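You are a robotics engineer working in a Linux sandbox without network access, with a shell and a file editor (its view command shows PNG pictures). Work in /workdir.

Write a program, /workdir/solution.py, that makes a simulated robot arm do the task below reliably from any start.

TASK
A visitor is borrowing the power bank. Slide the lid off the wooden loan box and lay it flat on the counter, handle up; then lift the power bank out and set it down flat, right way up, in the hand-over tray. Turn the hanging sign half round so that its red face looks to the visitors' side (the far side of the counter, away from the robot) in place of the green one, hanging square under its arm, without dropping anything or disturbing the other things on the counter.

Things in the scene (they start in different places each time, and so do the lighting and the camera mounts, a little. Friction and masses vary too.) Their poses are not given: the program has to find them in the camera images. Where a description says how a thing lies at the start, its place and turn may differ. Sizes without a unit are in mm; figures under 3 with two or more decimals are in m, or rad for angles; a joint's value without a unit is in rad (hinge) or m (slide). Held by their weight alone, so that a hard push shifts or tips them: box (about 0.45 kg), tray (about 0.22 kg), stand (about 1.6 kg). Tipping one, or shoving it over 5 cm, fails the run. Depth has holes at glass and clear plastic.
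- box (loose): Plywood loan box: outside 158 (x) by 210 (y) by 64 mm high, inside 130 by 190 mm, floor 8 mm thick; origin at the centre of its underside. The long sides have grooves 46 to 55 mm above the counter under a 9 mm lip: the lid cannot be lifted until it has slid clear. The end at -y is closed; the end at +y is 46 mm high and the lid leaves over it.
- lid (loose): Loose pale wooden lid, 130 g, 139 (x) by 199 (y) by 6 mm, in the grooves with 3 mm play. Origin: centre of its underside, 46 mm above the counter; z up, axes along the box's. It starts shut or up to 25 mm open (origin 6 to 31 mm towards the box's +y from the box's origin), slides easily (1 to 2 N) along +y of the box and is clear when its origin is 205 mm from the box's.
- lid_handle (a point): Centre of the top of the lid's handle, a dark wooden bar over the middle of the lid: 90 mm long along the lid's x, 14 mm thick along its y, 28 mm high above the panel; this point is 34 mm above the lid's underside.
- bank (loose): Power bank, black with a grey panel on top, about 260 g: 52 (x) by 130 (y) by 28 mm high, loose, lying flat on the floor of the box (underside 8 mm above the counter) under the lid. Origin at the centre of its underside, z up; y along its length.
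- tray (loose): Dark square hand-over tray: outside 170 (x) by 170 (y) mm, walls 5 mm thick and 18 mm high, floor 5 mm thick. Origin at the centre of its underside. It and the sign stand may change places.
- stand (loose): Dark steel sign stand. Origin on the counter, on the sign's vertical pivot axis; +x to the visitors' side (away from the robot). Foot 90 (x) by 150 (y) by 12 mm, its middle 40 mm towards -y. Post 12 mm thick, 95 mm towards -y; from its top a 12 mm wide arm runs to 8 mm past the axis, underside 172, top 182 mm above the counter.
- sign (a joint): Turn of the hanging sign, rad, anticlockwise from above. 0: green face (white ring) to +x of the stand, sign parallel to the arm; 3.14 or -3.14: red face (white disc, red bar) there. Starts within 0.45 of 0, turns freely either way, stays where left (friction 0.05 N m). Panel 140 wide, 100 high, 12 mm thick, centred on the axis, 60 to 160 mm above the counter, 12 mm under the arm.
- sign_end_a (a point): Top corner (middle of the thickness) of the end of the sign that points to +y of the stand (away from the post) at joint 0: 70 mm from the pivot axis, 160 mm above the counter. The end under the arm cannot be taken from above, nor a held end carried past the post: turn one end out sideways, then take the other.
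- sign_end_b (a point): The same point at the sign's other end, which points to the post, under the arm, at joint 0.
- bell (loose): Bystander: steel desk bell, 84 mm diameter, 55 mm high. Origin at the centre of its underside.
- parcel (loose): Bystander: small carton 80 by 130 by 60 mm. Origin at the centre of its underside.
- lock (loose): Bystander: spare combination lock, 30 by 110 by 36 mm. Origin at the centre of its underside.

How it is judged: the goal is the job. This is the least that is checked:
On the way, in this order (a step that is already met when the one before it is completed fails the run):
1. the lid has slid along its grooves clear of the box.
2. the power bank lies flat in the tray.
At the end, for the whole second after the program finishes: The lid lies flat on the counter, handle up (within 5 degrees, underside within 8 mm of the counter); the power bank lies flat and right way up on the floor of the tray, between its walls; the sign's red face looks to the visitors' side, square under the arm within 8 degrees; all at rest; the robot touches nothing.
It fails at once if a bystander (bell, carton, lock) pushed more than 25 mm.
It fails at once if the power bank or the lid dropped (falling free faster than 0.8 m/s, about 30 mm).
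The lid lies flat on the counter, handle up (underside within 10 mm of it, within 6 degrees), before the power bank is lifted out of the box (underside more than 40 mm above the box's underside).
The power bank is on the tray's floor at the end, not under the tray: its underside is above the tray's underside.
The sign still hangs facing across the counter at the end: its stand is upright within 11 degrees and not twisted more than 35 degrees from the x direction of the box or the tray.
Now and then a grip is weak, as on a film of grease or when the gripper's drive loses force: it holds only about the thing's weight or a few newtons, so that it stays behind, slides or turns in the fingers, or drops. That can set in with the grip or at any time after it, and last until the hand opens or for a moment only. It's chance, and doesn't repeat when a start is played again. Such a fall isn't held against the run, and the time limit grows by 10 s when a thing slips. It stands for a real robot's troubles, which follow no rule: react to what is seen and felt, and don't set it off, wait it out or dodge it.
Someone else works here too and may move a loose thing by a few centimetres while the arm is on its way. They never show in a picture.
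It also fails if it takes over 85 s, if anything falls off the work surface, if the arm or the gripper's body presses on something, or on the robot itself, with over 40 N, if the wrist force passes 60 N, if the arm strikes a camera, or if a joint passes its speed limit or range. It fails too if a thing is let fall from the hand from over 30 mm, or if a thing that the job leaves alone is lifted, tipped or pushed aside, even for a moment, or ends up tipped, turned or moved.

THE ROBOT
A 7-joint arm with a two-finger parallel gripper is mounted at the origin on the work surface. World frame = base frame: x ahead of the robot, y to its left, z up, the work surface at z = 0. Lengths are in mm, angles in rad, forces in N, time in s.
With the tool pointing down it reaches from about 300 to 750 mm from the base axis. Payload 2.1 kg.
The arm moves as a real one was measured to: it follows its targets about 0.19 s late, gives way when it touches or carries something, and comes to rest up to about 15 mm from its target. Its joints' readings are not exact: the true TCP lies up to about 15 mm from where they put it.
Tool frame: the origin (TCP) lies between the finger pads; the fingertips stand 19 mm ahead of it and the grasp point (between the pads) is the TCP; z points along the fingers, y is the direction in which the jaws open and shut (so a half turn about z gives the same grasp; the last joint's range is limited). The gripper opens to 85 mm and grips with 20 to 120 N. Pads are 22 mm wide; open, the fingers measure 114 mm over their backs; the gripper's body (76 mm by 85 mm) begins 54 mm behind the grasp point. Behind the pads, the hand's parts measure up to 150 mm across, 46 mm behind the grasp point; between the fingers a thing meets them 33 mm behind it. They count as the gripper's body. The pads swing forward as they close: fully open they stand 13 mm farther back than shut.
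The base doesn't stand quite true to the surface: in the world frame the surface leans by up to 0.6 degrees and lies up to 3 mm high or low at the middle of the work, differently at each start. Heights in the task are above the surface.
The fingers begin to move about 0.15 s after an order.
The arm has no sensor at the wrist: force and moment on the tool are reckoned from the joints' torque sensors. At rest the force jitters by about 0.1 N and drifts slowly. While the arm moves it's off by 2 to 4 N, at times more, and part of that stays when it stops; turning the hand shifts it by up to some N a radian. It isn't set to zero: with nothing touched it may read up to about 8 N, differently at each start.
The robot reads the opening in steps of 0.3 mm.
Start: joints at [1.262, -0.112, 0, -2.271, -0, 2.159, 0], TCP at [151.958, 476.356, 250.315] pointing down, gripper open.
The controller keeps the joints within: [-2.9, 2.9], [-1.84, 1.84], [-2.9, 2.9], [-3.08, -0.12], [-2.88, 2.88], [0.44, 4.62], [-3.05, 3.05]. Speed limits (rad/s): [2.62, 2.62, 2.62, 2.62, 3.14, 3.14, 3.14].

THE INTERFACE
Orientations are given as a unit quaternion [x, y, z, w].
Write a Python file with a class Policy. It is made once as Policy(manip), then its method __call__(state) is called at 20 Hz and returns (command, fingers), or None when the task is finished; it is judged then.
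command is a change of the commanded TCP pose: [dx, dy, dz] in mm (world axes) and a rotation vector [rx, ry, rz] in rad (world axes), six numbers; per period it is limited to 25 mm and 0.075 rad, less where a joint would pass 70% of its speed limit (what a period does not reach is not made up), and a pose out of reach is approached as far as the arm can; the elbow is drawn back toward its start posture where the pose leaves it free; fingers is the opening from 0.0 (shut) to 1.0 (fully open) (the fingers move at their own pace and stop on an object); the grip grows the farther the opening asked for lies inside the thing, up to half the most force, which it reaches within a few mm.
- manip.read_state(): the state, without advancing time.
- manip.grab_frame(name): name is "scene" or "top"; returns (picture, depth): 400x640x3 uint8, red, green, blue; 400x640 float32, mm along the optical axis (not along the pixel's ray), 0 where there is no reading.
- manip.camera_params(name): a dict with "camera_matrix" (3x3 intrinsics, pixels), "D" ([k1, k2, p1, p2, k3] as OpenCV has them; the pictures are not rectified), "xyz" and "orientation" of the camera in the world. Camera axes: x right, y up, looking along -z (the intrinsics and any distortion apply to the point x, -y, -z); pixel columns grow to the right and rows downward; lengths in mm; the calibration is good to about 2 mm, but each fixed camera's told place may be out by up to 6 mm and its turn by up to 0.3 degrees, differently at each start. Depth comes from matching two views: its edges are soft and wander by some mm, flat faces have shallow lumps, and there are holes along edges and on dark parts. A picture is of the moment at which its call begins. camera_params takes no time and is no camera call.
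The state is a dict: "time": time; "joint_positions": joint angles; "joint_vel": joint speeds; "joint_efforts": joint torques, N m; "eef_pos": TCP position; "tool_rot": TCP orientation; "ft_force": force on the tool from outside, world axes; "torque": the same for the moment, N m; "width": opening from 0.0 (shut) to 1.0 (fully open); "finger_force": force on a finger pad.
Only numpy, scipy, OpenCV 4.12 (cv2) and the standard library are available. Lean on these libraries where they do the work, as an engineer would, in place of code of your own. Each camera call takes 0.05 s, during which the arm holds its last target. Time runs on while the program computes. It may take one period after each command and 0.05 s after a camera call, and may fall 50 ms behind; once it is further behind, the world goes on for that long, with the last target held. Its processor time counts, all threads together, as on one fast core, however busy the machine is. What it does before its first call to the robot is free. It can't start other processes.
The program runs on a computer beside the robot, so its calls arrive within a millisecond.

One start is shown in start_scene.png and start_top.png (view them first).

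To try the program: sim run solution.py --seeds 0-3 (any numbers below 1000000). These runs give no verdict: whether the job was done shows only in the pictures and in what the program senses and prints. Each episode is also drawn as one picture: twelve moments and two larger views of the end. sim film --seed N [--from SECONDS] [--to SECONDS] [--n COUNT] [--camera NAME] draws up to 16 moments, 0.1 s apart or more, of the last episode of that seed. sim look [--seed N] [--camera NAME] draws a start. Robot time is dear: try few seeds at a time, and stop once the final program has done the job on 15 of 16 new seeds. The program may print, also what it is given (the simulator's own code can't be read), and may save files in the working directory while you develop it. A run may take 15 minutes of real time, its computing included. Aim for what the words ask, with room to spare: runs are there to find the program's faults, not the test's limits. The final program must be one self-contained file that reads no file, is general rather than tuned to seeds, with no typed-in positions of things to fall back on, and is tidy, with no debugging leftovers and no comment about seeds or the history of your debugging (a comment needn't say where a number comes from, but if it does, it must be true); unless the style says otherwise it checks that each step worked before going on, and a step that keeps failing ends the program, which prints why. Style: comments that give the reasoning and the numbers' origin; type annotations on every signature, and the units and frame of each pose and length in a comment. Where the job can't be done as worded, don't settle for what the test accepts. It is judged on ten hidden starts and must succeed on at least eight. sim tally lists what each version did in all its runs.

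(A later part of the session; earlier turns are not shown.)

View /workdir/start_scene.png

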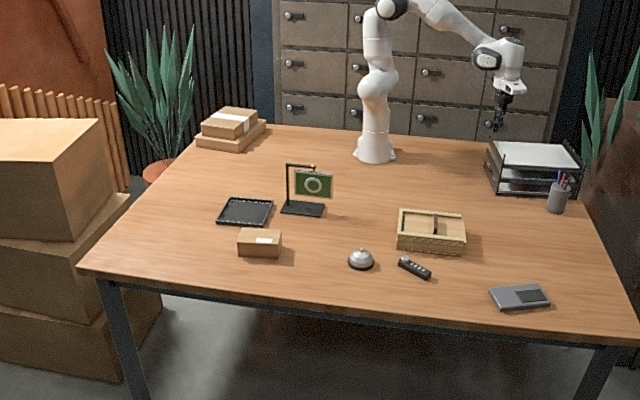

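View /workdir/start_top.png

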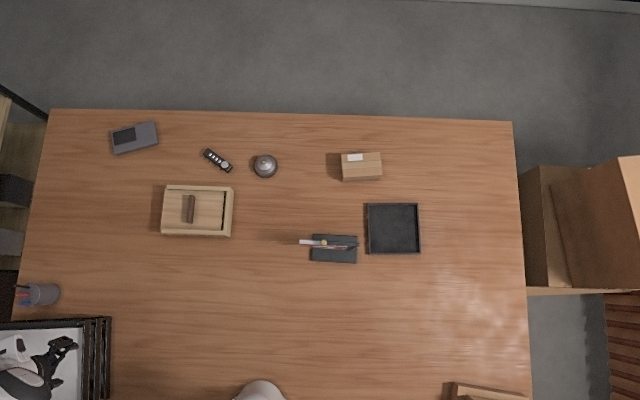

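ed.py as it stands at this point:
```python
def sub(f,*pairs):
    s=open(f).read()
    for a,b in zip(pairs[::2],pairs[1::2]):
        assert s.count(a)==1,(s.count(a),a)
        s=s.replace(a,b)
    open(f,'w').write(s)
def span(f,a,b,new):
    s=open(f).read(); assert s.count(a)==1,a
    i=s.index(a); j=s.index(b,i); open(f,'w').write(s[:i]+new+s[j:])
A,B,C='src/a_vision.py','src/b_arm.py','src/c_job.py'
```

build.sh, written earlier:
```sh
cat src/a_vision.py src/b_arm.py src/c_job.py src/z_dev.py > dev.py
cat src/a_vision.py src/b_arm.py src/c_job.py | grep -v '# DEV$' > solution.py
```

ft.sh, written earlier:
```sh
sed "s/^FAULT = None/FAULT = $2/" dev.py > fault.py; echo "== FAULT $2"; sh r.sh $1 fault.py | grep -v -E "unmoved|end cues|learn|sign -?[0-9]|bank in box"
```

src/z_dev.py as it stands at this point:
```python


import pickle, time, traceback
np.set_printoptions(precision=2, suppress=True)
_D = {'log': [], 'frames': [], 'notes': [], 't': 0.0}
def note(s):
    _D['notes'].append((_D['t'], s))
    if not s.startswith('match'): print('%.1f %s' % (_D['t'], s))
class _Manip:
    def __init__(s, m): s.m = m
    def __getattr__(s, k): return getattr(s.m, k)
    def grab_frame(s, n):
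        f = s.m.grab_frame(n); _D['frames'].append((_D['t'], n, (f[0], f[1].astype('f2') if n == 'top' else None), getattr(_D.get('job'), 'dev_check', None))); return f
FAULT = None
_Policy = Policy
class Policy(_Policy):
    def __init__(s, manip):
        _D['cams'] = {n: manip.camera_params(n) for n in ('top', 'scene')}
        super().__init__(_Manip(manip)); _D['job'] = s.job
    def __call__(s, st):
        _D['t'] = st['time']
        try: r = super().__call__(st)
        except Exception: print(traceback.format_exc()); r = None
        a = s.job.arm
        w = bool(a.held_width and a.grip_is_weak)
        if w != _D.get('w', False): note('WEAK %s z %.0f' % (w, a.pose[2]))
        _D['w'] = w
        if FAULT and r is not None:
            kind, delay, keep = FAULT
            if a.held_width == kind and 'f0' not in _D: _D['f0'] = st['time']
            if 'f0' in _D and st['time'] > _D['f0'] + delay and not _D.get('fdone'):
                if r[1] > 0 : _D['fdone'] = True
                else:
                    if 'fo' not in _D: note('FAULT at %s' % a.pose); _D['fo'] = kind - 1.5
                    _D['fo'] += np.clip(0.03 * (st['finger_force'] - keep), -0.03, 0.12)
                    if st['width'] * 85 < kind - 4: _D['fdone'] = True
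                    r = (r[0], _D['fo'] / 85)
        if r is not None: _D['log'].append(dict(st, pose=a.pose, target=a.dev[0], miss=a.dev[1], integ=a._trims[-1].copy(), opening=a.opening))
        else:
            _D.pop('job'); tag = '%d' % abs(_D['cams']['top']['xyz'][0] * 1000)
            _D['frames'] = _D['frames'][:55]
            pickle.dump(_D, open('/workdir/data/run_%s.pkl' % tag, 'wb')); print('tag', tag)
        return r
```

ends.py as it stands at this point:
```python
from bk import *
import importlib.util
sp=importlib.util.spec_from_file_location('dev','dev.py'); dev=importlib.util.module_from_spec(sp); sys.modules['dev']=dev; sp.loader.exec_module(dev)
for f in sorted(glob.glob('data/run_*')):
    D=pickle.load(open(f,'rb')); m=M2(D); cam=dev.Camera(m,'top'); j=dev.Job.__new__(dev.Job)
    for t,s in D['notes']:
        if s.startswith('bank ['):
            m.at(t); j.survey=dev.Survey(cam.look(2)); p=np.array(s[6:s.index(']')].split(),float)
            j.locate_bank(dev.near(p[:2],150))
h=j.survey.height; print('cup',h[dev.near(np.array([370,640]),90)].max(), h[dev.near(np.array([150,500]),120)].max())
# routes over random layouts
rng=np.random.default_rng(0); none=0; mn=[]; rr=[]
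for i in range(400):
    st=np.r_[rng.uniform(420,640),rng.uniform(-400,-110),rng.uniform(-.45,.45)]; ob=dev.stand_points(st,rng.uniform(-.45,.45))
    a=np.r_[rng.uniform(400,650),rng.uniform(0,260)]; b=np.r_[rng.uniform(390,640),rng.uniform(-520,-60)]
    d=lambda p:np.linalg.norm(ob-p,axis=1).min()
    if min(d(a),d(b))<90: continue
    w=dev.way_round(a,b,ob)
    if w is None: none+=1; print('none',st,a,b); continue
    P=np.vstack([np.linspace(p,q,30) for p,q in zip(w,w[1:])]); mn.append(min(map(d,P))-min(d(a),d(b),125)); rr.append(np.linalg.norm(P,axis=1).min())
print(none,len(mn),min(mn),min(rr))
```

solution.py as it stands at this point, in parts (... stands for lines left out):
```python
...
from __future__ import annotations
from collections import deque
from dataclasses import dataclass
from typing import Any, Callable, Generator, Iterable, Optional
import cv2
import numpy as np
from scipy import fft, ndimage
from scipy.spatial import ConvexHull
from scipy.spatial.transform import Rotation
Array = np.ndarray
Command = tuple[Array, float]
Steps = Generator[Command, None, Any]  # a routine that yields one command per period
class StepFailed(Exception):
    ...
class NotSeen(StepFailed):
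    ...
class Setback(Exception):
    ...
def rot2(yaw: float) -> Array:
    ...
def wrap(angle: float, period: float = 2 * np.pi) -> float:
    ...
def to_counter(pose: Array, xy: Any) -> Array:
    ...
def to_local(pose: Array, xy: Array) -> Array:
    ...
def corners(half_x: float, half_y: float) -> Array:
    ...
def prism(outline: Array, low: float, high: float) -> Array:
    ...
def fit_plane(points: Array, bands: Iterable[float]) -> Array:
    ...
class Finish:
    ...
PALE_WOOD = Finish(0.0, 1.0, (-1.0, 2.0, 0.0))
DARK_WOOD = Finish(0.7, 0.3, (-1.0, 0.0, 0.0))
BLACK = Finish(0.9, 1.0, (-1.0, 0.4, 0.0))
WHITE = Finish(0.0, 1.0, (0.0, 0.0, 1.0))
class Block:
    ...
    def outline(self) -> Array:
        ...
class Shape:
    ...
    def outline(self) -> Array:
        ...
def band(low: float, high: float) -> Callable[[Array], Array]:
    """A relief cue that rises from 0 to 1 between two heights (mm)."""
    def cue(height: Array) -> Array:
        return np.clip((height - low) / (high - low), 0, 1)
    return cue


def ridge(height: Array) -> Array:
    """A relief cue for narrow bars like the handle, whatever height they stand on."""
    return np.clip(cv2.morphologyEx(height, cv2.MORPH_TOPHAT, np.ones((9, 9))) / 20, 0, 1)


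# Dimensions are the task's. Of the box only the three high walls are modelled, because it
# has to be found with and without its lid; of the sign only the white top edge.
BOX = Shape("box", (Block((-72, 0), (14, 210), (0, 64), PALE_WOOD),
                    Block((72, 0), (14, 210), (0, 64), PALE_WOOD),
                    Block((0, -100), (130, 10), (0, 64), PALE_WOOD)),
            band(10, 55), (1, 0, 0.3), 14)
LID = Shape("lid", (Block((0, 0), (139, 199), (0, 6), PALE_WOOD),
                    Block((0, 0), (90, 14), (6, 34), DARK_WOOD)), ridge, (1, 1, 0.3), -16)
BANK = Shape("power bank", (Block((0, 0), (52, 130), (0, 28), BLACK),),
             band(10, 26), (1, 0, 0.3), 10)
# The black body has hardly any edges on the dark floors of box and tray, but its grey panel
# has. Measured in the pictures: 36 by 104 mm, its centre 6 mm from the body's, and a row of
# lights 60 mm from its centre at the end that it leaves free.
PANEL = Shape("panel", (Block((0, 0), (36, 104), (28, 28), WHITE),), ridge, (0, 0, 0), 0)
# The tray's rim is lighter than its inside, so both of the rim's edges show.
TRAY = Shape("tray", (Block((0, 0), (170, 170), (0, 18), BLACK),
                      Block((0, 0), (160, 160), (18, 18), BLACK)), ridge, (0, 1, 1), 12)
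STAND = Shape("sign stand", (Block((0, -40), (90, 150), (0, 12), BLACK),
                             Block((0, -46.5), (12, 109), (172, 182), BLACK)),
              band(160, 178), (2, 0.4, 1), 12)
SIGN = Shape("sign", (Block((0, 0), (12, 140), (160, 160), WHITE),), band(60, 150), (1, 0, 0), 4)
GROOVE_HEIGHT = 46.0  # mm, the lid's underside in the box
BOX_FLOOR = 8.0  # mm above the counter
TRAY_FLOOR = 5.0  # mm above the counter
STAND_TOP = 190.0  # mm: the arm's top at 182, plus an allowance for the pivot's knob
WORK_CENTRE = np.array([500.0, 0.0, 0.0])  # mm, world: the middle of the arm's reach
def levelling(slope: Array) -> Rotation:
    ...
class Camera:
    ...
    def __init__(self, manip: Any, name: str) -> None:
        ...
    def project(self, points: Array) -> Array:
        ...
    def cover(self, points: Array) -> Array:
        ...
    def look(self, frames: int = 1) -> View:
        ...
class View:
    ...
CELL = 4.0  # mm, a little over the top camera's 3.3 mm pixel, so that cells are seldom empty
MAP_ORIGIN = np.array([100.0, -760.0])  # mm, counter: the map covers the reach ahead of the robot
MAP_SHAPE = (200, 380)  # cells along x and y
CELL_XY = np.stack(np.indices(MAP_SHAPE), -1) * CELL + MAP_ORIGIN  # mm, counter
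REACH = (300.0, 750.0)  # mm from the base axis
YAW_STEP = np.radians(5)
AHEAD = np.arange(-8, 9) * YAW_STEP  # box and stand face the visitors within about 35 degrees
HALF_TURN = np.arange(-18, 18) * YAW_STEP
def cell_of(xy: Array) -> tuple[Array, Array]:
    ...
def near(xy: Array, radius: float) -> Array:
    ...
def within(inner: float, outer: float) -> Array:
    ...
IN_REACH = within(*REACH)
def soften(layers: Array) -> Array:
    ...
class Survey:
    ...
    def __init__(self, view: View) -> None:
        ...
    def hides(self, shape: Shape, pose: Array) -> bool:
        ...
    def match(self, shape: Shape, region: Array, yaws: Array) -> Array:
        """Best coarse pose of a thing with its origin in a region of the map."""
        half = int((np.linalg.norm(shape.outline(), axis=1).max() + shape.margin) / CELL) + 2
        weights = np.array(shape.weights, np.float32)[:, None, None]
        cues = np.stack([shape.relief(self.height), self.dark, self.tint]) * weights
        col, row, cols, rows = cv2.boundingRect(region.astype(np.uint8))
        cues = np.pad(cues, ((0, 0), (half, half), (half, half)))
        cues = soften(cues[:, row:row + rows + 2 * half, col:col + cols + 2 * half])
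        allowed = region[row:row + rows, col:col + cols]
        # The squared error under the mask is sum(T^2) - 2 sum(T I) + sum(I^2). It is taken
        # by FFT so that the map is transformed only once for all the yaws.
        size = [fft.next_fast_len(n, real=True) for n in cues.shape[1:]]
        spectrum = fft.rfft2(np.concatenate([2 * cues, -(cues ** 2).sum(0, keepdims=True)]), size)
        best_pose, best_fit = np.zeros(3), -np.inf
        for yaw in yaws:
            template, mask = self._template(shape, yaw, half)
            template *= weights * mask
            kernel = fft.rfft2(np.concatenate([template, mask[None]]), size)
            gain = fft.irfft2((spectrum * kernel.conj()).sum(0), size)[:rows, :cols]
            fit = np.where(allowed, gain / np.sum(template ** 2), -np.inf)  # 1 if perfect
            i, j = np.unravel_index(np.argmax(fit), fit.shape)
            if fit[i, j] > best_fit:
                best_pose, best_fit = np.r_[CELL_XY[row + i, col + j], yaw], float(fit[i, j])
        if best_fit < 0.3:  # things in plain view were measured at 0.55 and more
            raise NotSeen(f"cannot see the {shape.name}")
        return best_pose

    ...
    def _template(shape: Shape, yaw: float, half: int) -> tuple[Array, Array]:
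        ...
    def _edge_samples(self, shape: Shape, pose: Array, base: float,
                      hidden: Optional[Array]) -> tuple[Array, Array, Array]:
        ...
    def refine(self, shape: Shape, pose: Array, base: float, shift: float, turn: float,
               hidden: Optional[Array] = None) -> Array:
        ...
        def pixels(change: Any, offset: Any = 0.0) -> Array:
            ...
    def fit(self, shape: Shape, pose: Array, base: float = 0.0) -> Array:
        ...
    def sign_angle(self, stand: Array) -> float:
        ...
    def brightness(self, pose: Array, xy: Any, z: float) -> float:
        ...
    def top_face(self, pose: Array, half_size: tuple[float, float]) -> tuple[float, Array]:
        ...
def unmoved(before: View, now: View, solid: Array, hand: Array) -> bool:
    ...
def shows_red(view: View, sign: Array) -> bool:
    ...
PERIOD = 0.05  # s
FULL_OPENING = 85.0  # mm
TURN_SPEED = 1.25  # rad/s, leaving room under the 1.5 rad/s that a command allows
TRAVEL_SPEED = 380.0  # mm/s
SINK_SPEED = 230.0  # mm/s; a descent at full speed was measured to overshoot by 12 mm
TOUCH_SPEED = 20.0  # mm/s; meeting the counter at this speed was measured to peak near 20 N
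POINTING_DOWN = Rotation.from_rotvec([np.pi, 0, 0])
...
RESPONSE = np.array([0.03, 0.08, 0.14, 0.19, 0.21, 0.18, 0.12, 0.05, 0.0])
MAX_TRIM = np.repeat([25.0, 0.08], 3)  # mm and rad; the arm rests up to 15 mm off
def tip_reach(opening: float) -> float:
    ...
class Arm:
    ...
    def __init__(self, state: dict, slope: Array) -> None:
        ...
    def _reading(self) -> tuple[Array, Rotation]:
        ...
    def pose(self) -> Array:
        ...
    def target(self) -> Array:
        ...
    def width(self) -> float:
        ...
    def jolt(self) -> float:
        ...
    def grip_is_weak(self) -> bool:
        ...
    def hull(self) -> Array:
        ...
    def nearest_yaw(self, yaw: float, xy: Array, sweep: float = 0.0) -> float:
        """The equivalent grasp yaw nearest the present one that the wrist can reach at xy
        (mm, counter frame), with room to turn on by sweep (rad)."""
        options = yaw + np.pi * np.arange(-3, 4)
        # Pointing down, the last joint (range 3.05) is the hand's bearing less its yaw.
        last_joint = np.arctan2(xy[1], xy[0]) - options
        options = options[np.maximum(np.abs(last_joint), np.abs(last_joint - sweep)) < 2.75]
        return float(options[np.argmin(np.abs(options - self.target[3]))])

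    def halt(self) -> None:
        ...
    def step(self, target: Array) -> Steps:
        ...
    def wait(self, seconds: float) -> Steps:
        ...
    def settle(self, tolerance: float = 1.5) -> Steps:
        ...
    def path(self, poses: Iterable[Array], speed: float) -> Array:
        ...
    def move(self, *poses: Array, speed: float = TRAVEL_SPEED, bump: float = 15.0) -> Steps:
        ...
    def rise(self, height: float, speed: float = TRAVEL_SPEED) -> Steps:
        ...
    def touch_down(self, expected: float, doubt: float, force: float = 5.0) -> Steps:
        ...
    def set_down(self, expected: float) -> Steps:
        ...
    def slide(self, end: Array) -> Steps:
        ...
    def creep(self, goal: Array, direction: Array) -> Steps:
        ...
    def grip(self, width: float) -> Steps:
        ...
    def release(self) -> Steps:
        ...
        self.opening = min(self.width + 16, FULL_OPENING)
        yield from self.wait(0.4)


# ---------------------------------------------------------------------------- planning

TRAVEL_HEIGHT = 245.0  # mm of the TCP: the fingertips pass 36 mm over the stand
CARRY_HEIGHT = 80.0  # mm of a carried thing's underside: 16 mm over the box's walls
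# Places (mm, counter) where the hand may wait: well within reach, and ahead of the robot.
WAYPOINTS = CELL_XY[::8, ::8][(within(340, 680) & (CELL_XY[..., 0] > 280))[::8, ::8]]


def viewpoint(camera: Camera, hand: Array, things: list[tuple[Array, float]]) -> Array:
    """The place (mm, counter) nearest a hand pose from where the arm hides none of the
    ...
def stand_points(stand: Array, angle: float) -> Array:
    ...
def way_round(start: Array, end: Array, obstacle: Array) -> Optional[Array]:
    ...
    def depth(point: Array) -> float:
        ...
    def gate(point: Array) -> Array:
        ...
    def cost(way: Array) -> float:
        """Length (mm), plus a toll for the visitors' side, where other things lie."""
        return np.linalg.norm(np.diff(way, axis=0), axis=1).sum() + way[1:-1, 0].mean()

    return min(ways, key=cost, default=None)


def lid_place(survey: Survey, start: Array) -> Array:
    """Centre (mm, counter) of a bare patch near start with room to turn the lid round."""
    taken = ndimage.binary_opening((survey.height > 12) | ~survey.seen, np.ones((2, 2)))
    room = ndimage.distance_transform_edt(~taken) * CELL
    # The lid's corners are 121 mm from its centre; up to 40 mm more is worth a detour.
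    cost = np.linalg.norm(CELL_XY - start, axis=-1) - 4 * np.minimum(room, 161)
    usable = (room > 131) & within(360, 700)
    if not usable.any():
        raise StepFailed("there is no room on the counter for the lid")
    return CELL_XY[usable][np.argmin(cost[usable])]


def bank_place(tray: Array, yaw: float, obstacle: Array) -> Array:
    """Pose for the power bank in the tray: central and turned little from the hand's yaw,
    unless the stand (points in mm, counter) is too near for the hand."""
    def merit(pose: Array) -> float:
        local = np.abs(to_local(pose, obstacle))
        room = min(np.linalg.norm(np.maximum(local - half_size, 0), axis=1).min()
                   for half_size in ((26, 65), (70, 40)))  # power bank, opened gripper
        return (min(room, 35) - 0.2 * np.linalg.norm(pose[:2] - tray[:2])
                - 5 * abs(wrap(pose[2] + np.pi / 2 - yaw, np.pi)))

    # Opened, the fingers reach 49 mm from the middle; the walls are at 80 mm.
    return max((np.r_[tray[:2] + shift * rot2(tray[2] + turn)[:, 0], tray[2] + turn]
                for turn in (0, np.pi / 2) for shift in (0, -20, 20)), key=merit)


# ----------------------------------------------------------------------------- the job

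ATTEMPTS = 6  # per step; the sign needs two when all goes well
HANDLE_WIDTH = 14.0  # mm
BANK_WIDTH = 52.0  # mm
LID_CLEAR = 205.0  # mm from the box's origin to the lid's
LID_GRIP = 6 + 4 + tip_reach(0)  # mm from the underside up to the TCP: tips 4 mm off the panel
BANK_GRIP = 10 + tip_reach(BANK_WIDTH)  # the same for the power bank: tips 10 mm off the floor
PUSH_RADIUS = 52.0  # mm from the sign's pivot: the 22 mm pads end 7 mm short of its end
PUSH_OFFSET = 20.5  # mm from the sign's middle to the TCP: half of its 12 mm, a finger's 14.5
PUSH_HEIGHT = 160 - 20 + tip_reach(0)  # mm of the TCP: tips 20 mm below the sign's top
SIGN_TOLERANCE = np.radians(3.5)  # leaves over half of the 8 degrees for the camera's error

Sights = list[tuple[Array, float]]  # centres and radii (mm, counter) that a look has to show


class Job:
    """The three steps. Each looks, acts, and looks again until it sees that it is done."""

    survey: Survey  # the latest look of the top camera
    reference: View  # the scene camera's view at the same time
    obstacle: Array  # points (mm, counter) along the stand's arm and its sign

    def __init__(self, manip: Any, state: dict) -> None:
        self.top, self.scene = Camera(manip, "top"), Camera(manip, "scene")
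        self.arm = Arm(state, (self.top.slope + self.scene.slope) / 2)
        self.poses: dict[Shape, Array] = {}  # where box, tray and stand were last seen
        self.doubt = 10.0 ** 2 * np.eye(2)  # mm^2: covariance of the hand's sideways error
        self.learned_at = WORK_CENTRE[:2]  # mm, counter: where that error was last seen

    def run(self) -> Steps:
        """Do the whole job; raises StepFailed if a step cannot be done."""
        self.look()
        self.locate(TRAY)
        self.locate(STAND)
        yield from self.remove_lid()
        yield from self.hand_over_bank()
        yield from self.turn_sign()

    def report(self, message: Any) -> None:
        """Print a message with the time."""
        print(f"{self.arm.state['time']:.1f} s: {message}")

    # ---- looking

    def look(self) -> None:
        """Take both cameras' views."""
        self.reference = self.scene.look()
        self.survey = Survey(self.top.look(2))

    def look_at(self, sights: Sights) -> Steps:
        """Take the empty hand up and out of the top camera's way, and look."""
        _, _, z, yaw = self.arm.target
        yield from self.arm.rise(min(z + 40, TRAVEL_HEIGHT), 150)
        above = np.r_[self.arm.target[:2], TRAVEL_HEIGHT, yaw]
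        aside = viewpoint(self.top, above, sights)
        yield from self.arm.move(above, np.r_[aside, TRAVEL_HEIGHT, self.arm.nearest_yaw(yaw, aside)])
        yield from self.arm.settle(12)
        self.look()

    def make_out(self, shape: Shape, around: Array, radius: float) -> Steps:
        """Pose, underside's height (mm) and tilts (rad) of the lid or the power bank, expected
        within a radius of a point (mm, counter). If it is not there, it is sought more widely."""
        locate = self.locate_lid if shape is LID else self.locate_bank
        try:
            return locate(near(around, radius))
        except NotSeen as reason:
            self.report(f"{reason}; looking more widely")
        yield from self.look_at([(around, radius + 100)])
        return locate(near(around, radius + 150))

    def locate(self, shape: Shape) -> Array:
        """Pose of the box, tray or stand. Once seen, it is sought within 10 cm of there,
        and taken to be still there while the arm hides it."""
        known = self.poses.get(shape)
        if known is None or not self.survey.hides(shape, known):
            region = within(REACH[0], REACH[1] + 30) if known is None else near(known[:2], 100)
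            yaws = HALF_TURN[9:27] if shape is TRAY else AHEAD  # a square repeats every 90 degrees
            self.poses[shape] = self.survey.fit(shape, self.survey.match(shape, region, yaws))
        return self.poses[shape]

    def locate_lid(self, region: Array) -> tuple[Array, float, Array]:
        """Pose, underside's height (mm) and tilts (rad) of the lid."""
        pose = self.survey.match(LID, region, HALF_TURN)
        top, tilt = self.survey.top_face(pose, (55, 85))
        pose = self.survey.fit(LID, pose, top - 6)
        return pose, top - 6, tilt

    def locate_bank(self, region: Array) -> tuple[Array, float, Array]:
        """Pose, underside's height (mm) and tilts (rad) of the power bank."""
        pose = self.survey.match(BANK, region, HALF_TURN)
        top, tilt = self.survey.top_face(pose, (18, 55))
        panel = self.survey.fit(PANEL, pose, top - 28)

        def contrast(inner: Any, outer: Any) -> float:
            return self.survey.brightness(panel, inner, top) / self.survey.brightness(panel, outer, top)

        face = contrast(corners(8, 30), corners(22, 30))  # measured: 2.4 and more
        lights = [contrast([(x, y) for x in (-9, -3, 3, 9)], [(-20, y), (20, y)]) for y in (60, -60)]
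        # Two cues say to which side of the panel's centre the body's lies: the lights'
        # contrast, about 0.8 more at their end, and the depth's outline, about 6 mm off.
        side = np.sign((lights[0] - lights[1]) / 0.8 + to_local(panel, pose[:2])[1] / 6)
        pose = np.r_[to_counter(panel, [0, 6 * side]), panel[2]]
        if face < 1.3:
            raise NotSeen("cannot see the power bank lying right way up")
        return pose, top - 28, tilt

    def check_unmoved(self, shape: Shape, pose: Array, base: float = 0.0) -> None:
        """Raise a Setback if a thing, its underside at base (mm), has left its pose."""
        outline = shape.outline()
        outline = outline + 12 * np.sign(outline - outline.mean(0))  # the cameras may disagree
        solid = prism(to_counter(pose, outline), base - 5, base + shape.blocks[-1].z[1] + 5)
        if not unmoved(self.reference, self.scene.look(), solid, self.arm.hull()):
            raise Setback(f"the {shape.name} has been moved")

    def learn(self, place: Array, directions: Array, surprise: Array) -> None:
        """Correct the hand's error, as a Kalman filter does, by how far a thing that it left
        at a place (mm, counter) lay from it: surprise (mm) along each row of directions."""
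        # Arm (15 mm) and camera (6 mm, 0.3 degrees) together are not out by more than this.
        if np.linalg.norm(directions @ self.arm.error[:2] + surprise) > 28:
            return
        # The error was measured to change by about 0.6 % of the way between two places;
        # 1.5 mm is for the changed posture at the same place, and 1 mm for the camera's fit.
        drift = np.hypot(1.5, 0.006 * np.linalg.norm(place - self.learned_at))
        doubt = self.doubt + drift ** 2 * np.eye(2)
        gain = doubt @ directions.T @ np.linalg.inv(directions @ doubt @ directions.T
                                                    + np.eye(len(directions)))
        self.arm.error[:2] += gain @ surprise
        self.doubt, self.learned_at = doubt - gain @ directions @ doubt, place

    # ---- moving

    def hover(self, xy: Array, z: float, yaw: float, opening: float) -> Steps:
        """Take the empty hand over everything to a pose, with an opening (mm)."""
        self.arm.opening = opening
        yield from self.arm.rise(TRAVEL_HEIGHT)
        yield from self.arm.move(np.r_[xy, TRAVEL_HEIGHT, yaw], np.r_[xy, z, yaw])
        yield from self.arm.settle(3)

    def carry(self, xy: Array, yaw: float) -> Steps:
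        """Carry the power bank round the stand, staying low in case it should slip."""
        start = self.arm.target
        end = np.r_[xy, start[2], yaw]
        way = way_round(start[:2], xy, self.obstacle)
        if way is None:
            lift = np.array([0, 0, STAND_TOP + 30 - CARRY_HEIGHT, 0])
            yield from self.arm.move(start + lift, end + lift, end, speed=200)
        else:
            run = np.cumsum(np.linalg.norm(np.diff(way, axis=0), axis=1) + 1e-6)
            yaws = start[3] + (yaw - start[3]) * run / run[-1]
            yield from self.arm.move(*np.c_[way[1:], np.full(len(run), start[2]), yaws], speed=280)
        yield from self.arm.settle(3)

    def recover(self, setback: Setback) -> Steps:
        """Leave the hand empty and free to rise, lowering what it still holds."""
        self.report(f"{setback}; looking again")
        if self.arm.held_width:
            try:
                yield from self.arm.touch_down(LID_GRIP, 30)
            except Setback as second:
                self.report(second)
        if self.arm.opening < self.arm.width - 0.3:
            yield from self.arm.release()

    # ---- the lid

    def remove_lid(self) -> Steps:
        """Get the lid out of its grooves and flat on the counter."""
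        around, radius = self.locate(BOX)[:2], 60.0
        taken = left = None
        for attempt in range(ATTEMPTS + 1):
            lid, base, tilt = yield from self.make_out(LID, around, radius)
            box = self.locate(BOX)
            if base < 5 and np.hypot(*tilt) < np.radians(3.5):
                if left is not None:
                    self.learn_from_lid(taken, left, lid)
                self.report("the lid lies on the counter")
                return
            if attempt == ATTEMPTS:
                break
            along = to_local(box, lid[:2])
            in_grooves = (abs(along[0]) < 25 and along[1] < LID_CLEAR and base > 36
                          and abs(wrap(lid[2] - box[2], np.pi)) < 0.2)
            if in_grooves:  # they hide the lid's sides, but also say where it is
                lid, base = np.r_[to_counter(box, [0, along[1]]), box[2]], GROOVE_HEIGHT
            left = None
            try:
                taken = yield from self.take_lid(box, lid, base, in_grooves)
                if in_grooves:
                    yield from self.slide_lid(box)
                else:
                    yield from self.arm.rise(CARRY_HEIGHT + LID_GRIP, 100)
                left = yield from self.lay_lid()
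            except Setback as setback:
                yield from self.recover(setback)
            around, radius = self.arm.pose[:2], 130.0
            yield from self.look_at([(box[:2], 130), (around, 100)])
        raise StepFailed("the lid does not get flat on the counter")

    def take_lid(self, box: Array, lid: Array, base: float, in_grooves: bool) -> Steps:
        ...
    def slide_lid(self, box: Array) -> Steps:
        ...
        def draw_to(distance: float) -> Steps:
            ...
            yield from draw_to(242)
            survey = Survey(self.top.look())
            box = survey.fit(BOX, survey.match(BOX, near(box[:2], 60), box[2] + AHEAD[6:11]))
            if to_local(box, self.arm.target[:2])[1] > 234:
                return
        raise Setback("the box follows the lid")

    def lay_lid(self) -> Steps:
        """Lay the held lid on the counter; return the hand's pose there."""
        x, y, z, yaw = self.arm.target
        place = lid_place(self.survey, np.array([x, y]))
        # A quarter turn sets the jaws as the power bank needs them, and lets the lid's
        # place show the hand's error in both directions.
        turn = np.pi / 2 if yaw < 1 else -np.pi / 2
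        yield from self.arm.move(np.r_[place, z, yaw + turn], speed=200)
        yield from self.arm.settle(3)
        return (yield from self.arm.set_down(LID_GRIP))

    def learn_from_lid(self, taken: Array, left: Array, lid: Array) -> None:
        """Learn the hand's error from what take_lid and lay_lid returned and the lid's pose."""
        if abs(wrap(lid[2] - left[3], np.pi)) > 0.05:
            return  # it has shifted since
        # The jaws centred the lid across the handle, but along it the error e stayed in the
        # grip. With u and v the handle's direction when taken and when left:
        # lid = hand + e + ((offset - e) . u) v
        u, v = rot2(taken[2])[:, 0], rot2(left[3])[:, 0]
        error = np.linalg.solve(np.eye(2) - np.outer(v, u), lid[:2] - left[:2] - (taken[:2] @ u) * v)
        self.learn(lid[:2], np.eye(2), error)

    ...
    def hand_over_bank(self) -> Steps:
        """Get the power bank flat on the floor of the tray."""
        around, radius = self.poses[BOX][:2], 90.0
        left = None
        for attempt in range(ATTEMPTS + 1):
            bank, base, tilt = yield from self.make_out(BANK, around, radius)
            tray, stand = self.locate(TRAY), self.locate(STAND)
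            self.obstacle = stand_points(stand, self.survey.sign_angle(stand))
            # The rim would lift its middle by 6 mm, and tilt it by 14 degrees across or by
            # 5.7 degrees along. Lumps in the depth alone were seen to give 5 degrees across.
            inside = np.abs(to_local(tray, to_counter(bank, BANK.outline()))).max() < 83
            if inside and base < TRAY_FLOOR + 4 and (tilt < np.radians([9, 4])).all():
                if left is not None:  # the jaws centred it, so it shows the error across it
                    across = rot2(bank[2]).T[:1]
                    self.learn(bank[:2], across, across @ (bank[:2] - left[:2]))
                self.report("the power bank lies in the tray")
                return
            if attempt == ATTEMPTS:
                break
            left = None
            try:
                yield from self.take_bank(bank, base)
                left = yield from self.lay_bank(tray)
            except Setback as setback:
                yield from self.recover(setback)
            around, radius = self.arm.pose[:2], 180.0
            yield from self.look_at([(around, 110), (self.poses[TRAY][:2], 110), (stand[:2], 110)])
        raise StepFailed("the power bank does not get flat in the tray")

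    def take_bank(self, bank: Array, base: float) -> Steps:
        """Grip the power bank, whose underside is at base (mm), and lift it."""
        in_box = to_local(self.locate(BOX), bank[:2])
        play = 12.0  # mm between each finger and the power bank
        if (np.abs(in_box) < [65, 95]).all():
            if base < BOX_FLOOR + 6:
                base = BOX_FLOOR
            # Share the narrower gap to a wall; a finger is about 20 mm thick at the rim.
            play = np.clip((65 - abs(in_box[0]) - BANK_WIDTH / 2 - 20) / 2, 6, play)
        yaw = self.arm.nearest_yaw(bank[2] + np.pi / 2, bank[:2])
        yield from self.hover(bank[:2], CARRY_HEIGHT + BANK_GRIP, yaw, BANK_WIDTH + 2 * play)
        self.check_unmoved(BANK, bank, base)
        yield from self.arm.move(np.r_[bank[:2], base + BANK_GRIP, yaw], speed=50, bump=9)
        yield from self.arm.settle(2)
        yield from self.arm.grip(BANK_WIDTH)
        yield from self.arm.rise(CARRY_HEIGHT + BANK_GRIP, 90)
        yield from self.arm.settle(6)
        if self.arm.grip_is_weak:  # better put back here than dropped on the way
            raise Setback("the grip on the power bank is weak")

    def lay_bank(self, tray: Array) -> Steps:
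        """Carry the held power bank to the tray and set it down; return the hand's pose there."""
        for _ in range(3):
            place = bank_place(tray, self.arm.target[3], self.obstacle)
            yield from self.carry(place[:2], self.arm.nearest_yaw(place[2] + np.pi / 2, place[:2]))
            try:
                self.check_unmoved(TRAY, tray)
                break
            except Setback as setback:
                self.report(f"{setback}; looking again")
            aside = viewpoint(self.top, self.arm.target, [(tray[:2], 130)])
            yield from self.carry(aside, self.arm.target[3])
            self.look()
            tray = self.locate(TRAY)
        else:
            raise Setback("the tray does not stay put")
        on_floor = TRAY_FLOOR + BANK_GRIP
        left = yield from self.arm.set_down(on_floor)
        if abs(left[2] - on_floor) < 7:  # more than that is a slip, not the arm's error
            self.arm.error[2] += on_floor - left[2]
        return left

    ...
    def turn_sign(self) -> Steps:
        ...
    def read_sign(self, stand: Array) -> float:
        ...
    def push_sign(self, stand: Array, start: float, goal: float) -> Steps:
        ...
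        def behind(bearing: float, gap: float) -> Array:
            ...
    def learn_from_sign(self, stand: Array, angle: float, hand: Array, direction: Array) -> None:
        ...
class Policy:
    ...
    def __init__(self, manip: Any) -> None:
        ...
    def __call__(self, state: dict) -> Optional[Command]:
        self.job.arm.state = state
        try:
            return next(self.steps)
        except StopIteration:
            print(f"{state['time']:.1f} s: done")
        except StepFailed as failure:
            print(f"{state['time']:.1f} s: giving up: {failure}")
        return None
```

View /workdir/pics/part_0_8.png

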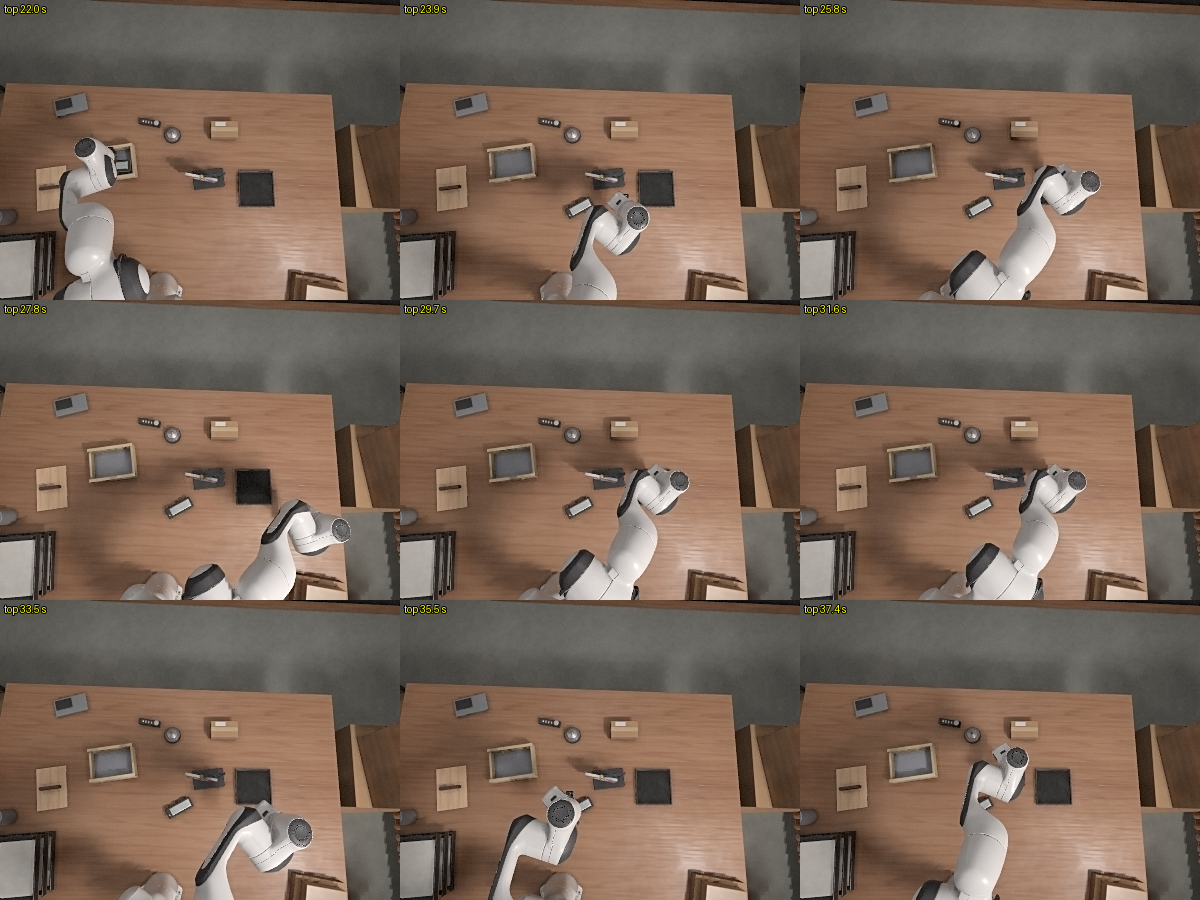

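```bash
cd /workdir; python3 - <<'E'
from ed import *
sub(A,'''def ridge(height''','''def slab(height: Array) -> Array:
    """A relief cue for the power bank, lying or leaning; the taller sign counts against it."""
    return band(10, 26)(height) - 2 * band(105, 130)(height)


def ridge(height''','''BANK = Shape("power bank", (Block((0, 0), (52, 130), (0, 28), BLACK),),
             band(10, 26), (1, 0, 0.3), 10)''','''BANK = Shape("power bank", (Block((0, 0), (52, 130), (0, 28), BLACK),), slab, (1, 0, 0.3), 10)''',
"if best_fit < 0.3:  # things in plain view were measured at 0.55 and more","if best_fit < 0.4:  # things in plain view were measured at 0.55 and more")
sub(B,'''        options = options[np.maximum(np.abs(last_joint), np.abs(last_joint - sweep)) < 2.75]
        return float(options[np.argmin(np.abs(options - self.target[3]))])''','''        excess = np.maximum(np.abs([last_joint, last_joint - sweep]).max(0) - 2.7, 0)
        return float(options[np.argmin(np.abs(options - self.target[3]) + 100 * excess)])''')
span(C,"def lid_place","# ----------------------------------------------------------------------------- the job",'''def lid_place(clutter: Array, lid: Array, start: Array) -> Array:
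    """Centre (mm, counter) of a bare patch near start with room to turn the lid round.

    clutter maps what is in the way; it includes the lid itself, at the pose it had.
    """
    own = (np.abs(to_local(lid, CELL_XY)) < [62, 108]).all(-1)  # short of the box's walls
    room = ndimage.distance_transform_edt(~clutter | own) * CELL
    # The lid's corners are 121 mm from its centre; up to 40 mm more is worth a detour.
    cost = np.linalg.norm(CELL_XY - start, axis=-1) - 4 * np.minimum(room, 161)
    on_the_way = room[cell_of((CELL_XY + start) / 2)]
    usable = within(360, 700) & (room > 131) & (on_the_way > min(room[cell_of(start)], 131) - 8)
    if not usable.any():
        raise StepFailed("there is no room on the counter for the lid")
    return CELL_XY[usable][np.argmin(cost[usable])]


def hand_room(bank: Array, obstacle: Array) -> float:
    """Gap (mm) to an obstacle's points from the power bank at a pose and the hand on it."""
    local = np.abs(to_local(bank, obstacle))
    return min(np.linalg.norm(np.maximum(local - half_size, 0), axis=1).min()
               for half_size in ((26, 65), (70, 40)))  # power bank, opened gripper


def bank_place(tray: Array, yaw: float, obstacle: Array) -> Array:
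    """Pose for the power bank in the tray: central and turned little from the hand's yaw,
    unless the stand (points in mm, counter) is too near for the hand."""
    def merit(pose: Array) -> float:
        return (min(hand_room(pose, obstacle), 35) - 0.2 * np.linalg.norm(pose[:2] - tray[:2])
                - 5 * abs(wrap(pose[2] + np.pi / 2 - yaw, np.pi)))

    # Opened, the fingers reach 49 mm from the middle; the walls are at 80 mm.
    return max((np.r_[tray[:2] + shift * rot2(tray[2] + turn)[:, 0], tray[2] + turn]
                for turn in (0, np.pi / 2) for shift in (0, -20, 20)), key=merit)


''')
sub(C,"CARRY_HEIGHT = 80.0  # mm of a carried thing's underside: 16 mm over the box's walls",
"# Height (mm) of a carried thing's underside: low, as it may fall, but 40 mm over the box's\n# walls, so that it still passes them if it has slid or turned in the fingers.\nCARRY_HEIGHT = 104.0",
"        self.survey = Survey(self.top.look(2))\n",'''        self.survey = Survey(self.top.look(2))
        raised = ndimage.binary_opening(self.survey.height > 12, np.ones((2, 2)))  # less specks
        self.clutter = np.where(self.survey.seen, raised, self.clutter)
''',"were last seen\n","were last seen\n        self.clutter = np.ones(MAP_SHAPE, bool)  # cells not known to be bare counter\n",
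"    obstacle: Array  # points (mm, counter) along the stand's arm and its sign\n","    obstacle: Array  # points (mm, counter) along the stand's arm and its sign, as last seen\n",
"        self.locate(STAND)\n        yield","        self.map_stand()\n        yield",
"    def locate_lid(",'''    def map_stand(self) -> None:
        """Renew the points to keep away from, if the stand is in sight."""
        stand = self.locate(STAND)
        if not self.survey.hides(STAND, stand):
            self.obstacle = stand_points(stand, self.survey.sign_angle(stand))

    def locate_lid(''',
"# measured: 2.4 and more","# measured: over 2","if face < 1.3:","if face < 1.5:",
'''            tray, stand = self.locate(TRAY), self.locate(STAND)
            self.obstacle = stand_points(stand, self.survey.sign_angle(stand))
''','''            tray = self.locate(TRAY)
            self.map_stand()
''',"self.make_out(LID, around, radius)","self.make_out(LID, around, radius, BOX)","self.make_out(BANK, around, radius)","self.make_out(BANK, around, radius, BOX, TRAY)",
"(self.poses[TRAY][:2], 110), (stand[:2], 110)])","(self.poses[TRAY][:2], 110),\n                                     (self.poses[STAND][:2], 110)])",
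'''                if left is not None:
                    self.learn_from_lid(taken, left, lid)
                self.report("the lid lies on the counter")
                return
''','''                # The fingers fit beside the power bank only once the hand's error is known,
                # so a lid that fell here by itself is laid once more, if time allows.
                placed = left is not None and abs(wrap(lid[2] - left[3], np.pi)) < 0.05
                if placed:
                    self.learn_from_lid(taken, left, lid)
                if placed or attempt == ATTEMPTS or self.arm.state["time"] > 32:
                    self.report("the lid lies on the counter")
                    return
''','''        if abs(wrap(lid[2] - left[3], np.pi)) > 0.05:
            return  # it has shifted since
''','',"yield from self.lay_lid()","yield from self.lay_lid(lid)",'''def lay_lid(self) -> Steps:
        """Lay the held lid on the counter; return''','''def lay_lid(self, lid: Array) -> Steps:
        """Lay the held lid, last seen at a pose, on the counter; return''',"lid_place(self.survey, np","lid_place(self.clutter, lid, np",
"                yield from self.take_bank(bank, base)\n","                yield from self.take_bank(bank, base, tilt[1])\n",
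)
span(C,"    def make_out(","    def locate(self",'''    def make_out(self, shape: Shape, around: Array, radius: float, *visited: Shape) -> Steps:
        """Pose, underside's height (mm) and tilts (rad) of the lid or the power bank.

        It is expected within a radius of a point (mm, counter). Failing that it is sought
        everywhere, with the arm well away from there and from the things it has visited.
        """
        locate = self.locate_lid if shape is LID else self.locate_bank
        try:
            return locate(near(around, radius))
        except NotSeen as reason:
            self.report(f"{reason}; looking more widely")
        yield from self.look_at([(around, 200)] + [(self.poses[s][:2], 200) for s in visited])
        return locate(IN_REACH)

''')
span(C,"        if self.arm.held_width:\n            try","    # ---- the lid",'''        self.arm.held_width = 0.0
        if self.arm.opening < self.arm.width - 0.3:
            yield from self.arm.wait(0.4)  # empty fingers shut in this time
            if self.arm.width > 4:
                yield from self.arm.touch_down(LID_GRIP, 15)
                yield from self.arm.release()

''')
span(C,"    def take_bank(","    def lay_bank",'''    def take_bank(self, bank: Array, base: float, pitch: float) -> Steps:
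        """Grip and lift the power bank, its underside at base (mm) and sloping by pitch (rad)."""
        if hand_room(bank, self.obstacle) < 12:
            raise StepFailed("the power bank lies too near the sign stand to be taken")
        in_box = to_local(self.locate(BOX), bank[:2])
        play = 12.0  # mm between each finger and the power bank
        if (np.abs(in_box) < [65, 95]).all():
            if base < BOX_FLOOR + 6:
                base = BOX_FLOOR
            # Share the narrower gap to a wall; a finger is 14.5 mm thick, more higher up.
            play = np.clip((65 - abs(in_box[0]) - BANK_WIDTH / 2 - 16) / 2, 6, play)
        note(f"bank in box {in_box} {wrap(bank[2] - self.poses[BOX][2], np.pi):.2f} play {play:.1f}")  # DEV
        aim = to_counter(bank, [self.side_step, 0])
        yaw = self.arm.nearest_yaw(bank[2] + np.pi / 2, aim)
        yield from self.hover(aim, base + BANK_GRIP + 75, yaw, BANK_WIDTH + 2 * play)
        self.check_unmoved(BANK, bank, base)
        try:
            yield from self.arm.move(np.r_[aim, base + BANK_GRIP, yaw], speed=50, bump=9)
        except Setback:
            # The force does not tell which finger landed, so try either side in turn.
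            self.side_step = -self.side_step if self.side_step > 0 else 4 - self.side_step
            raise
        yield from self.arm.settle(2)
        yield from self.arm.grip(BANK_WIDTH)
        yield from self.arm.rise(CARRY_HEIGHT + BANK_GRIP + 65 * np.sin(pitch), 100)
        yield from self.arm.settle(8)
        if self.arm.grip_is_weak:  # better put back here than dropped on the way
            raise Setback("the grip on the power bank is weak")

''')
sub(C,"where that error was last seen\n","where that error was last seen\n        self.side_step = 0.0  # mm across the power bank by which the next grasp is offset\n",
"except StepFailed as failure","except (StepFailed, Setback) as failure")
sub('src/z_dev.py',"if st['width'] * 85 < kind - 4: _D['fdone'] = True","_D['z'] = _D.get('z', 0) + 1 if st['finger_force'] < 0.02 else 0\n                    if st['width'] * 85 < kind - 4 or _D['z'] > 3 or st['time'] > _D['f0'] + delay + FDUR: _D['fdone'] = True","FAULT = None\n","FAULT = None\nFDUR = 99\n")
E
sh build.sh; python3 - <<'E'
import pickle,glob,numpy as np
for f in sorted(glob.glob('data/run_*')):
    D=pickle.load(open(f,'rb')); L=D['log']; F=np.array([l['ft_force'] for l in L]); t=np.array([l['time'] for l in L]); z=np.array([l['pose'][2] for l in L]); q=np.array([l['joint_positions'] for l in L])
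    J=np.array([0]*8+[np.linalg.norm(F[i]-np.median(F[i-7:i-4],0)) for i in range(8,len(F))])
    op=np.array([l['opening'] for l in L]); w=np.array([l['width'] for l in L])
    fits={}
    for _,s in D['notes']:
        if s.startswith('match'): k=s[6:s.index('[')-1]; fits[k]=min(fits.get(k,1),float(s.split()[-1]))
    print(f[9:15],'high %.1f sign %.1f bankdesc %.1f'%(J[z>200].max(),J[(z<200)&(z>150)&(w<.02)].max(),J[(op>60)&(op<80)&(z<100)&(z>36)&(t>15)].max()),'q7',q[:,6].min().round(2),q[:,6].max().round(2),'q4',q[:,3].min().round(2),fits)
E
sh ft.sh 8 "(52,1.5,0.5)"; sh ft.sh 5 "(14,2.2,0.1)"
```

```text
351894 high 5.8 sign 3.7 bankdesc 2.8 q7 -2.74 1.27 q4 -2.49 {'tray': 0.9, 'sign stand': 0.81, 'box': 0.8, 'lid': 0.62, 'power bank': 0.9, 'sign': 0.49}
362959 high 5.3 sign 5.0 bankdesc 3.4 q7 -2.59 1.69 q4 -2.44 {'tray': 0.91, 'sign stand': 0.82, 'box': 0.82, 'lid': 0.66, 'power bank': 0.88, 'sign': 0.58}
369414 high 5.3 sign 4.6 bankdesc 3.2 q7 -2.64 1.9 q4 -2.32 {'tray': 0.9, 'sign stand': 0.86, 'box': 0.73, 'lid': 0.63, 'power bank': 0.88, 'sign': 0.5}
370129 high 6.5 sign 3.8 bankdesc 3.9 q7 -2.17 1.33 q4 -2.34 {'tray': 0.9, 'sign stand': 0.82, 'box': 0.7, 'lid': 0.65, 'power bank': 0.85, 'sign': 0.56}
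371107 high 5.7 sign 3.6 bankdesc 13.5 q7 -2.15 0.96 q4 -2.54 {'tray': 0.91, 'sign stand': 0.85, 'box': 0.81, 'lid': 0.56, 'power bank': 0.88, 'sign': 0.62}
371363 high 5.9 sign 4.8 bankdesc 2.1 q7 -2.62 1.35 q4 -2.67 {'tray': 0.89, 'sign stand': 0.87, 'box': 0.8, 'lid': 0.65, 'sign': 0.59, 'power bank': 0.86}
372282 high 6.9 sign 4.3 bankdesc 2.7 q7 -2.61 1.28 q4 -2.69 {'tray': 0.89, 'sign stand': 0.78, 'box': 0.84, 'lid': 0.71, 'power bank': 0.9, 'sign': 0.63}
372845 high 5.3 sign 4.1 bankdesc 3.7 q7 -2.68 1.12 q4 -2.66 {'tray': 0.87, 'sign stand': 0.85, 'box': 0.72, 'lid': 0.62, 'sign': 0.53, 'power bank': 0.9}
378643 high 8.0 sign 5.9 bankdesc 9.6 q7 -2.09 1.09 q4 -2.46 {'tray': 0.91, 'sign stand': 0.84, 'box': 0.79}
379790 high 5.8 sign 4.3 bankdesc 2.7 q7 -2.43 1.31 q4 -2.5 {'tray': 0.91, 'sign stand': 0.84, 'box': 0.73, 'lid': 0.6, 'power bank': 0.89, 'sign': 0.55}
397245 high 5.4 sign 4.2 bankdesc 3.0 q7 -2.77 1.41 q4 -2.47 {'tray': 0.89, 'sign stand': 0.9, 'box': 0.71, 'lid': 0.72, 'power bank': 0.87, 'sign': 0.63}
406373 high 5.3 sign 4.1 bankdesc 3.0 q7 -2.58 1.47 q4 -2.72 {'tray': 0.92, 'sign stand': 0.87, 'box': 0.73, 'lid': 0.64, 'power bank': 0.77, 'sign': 0.71}
406986 high 4.4 sign 4.5 bankdesc 3.6 q7 -1.77 1.34 q4 -2.5 {'tray': 0.92, 'sign stand': 0.83, 'box': 0.82, 'lid': 0.75, 'power bank': 0.87, 'sign': 0.54}
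== FAULT (52,1.5,0.5)
seed 8: ran (62.56 s, 1.46 s of it while the program computed)
  : {'wrist_N': 8.43, 'joint_speed': 0.41}; upsets: ['tray was moved 16 mm at 35.6 s']
    0.2 lid [577.87 272.67   0.17] base 45.7 tilt [0.68 0.32]
    5.6 touch lid 7.7
    10.1 box after slide [-7.77  1.43 -0.01]
    13.5 set down 3.2
    15.7 lid [439.9  545.    -1.42] base -0.5 tilt [0.22 0.79]
    15.7 bank [553.86 254.38   0.13] base 7.9 tilt [1.65 0.42] face 3.3 lights [2.07 0.73]
    22.7 way [[554.0, 254.0], [554.0, 254.0], [390.0, -46.0], [377.0, -109.0], [368.0, -156.0], [357.0, -232.0], [367.0, -280.0], [458.0, -435.0], [458.0, -435.0]]
    23.1 FAULT at [552.03 247.02 130.96   1.69]
    23.7 WEAK True z 129
    24.3 s: it slipped out of the fingers; looking again
    24.3 WEAK False z 135
    26.3 bank [414.7   26.76  -0.21] base 0.9 tilt [1.31 0.39] face 3.1 lights [1.91 1.07]
    33.9 way [[415.0, 27.0], [415.0, 27.0], [390.0, -46.0], [377.0, -108.0], [368.0, -156.0], [357.0, -232.0], [367.0, -280.0], [458.0, -435.0], [458.0, -435.0]]
    37.1 s: the tray has been moved; looking again
    37.1 way [[458.0, -435.0], [292.0, -600.0]]
    38.6 way [[292.0, -600.0], [467.0, -423.0]]
    42.5 set down 1.5
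    44.9 bank [ 470.35 -417.8     0.03] base 2.9 tilt [2.59 0.4 ] face 2.7 lights [1.62 1.23]
    61.0 s: the sign is red, 0.5 degrees off square
    tag 397245
1 run
part_0_8.png
== FAULT (14,2.2,0.1)
seed 5: ran (58.62 s, 1.32 s of it while the program computed)
  : {'wrist_N': 7.63, 'joint_speed': 0.37}
    0.1 lid [546.27 215.1   -0.  ] base 45.9 tilt [0.92 0.87]
    5.1 touch lid 7.1
    8.7 FAULT at [535.51 360.1   76.62   0.  ]
    9.3 WEAK True z 72
    9.6 box after slide [-5.57  2.23 -0.  ]
    10.0 s: it slipped out of the fingers; looking again
    10.0 WEAK False z 75
    12.1 lid [529.63 436.63   0.01] base 0.3 tilt [0.75 0.11]
    16.6 touch lid 1.0
    24.3 set down 1.6
    26.5 lid [363.1  444.1   -1.58] base -0.1 tilt [0.67 0.15]
    26.5 bank [521.2  214.86  -0.04] base 7.4 tilt [0.01 1.24] face 2.9 lights [1.23 0.91]
    32.6 way [[521.0, 215.0], [640.0, -249.0]]
    38.0 set down 1.4
    40.4 bank [ 639.86 -240.93   -0.1 ] base 6.0 tilt [1.53 0.47] face 3.0 lights [1.67 0.89]
    57.1 s: the sign is red, 0.2 degrees off square
    tag 371107
1 run
part_0_8.png
```

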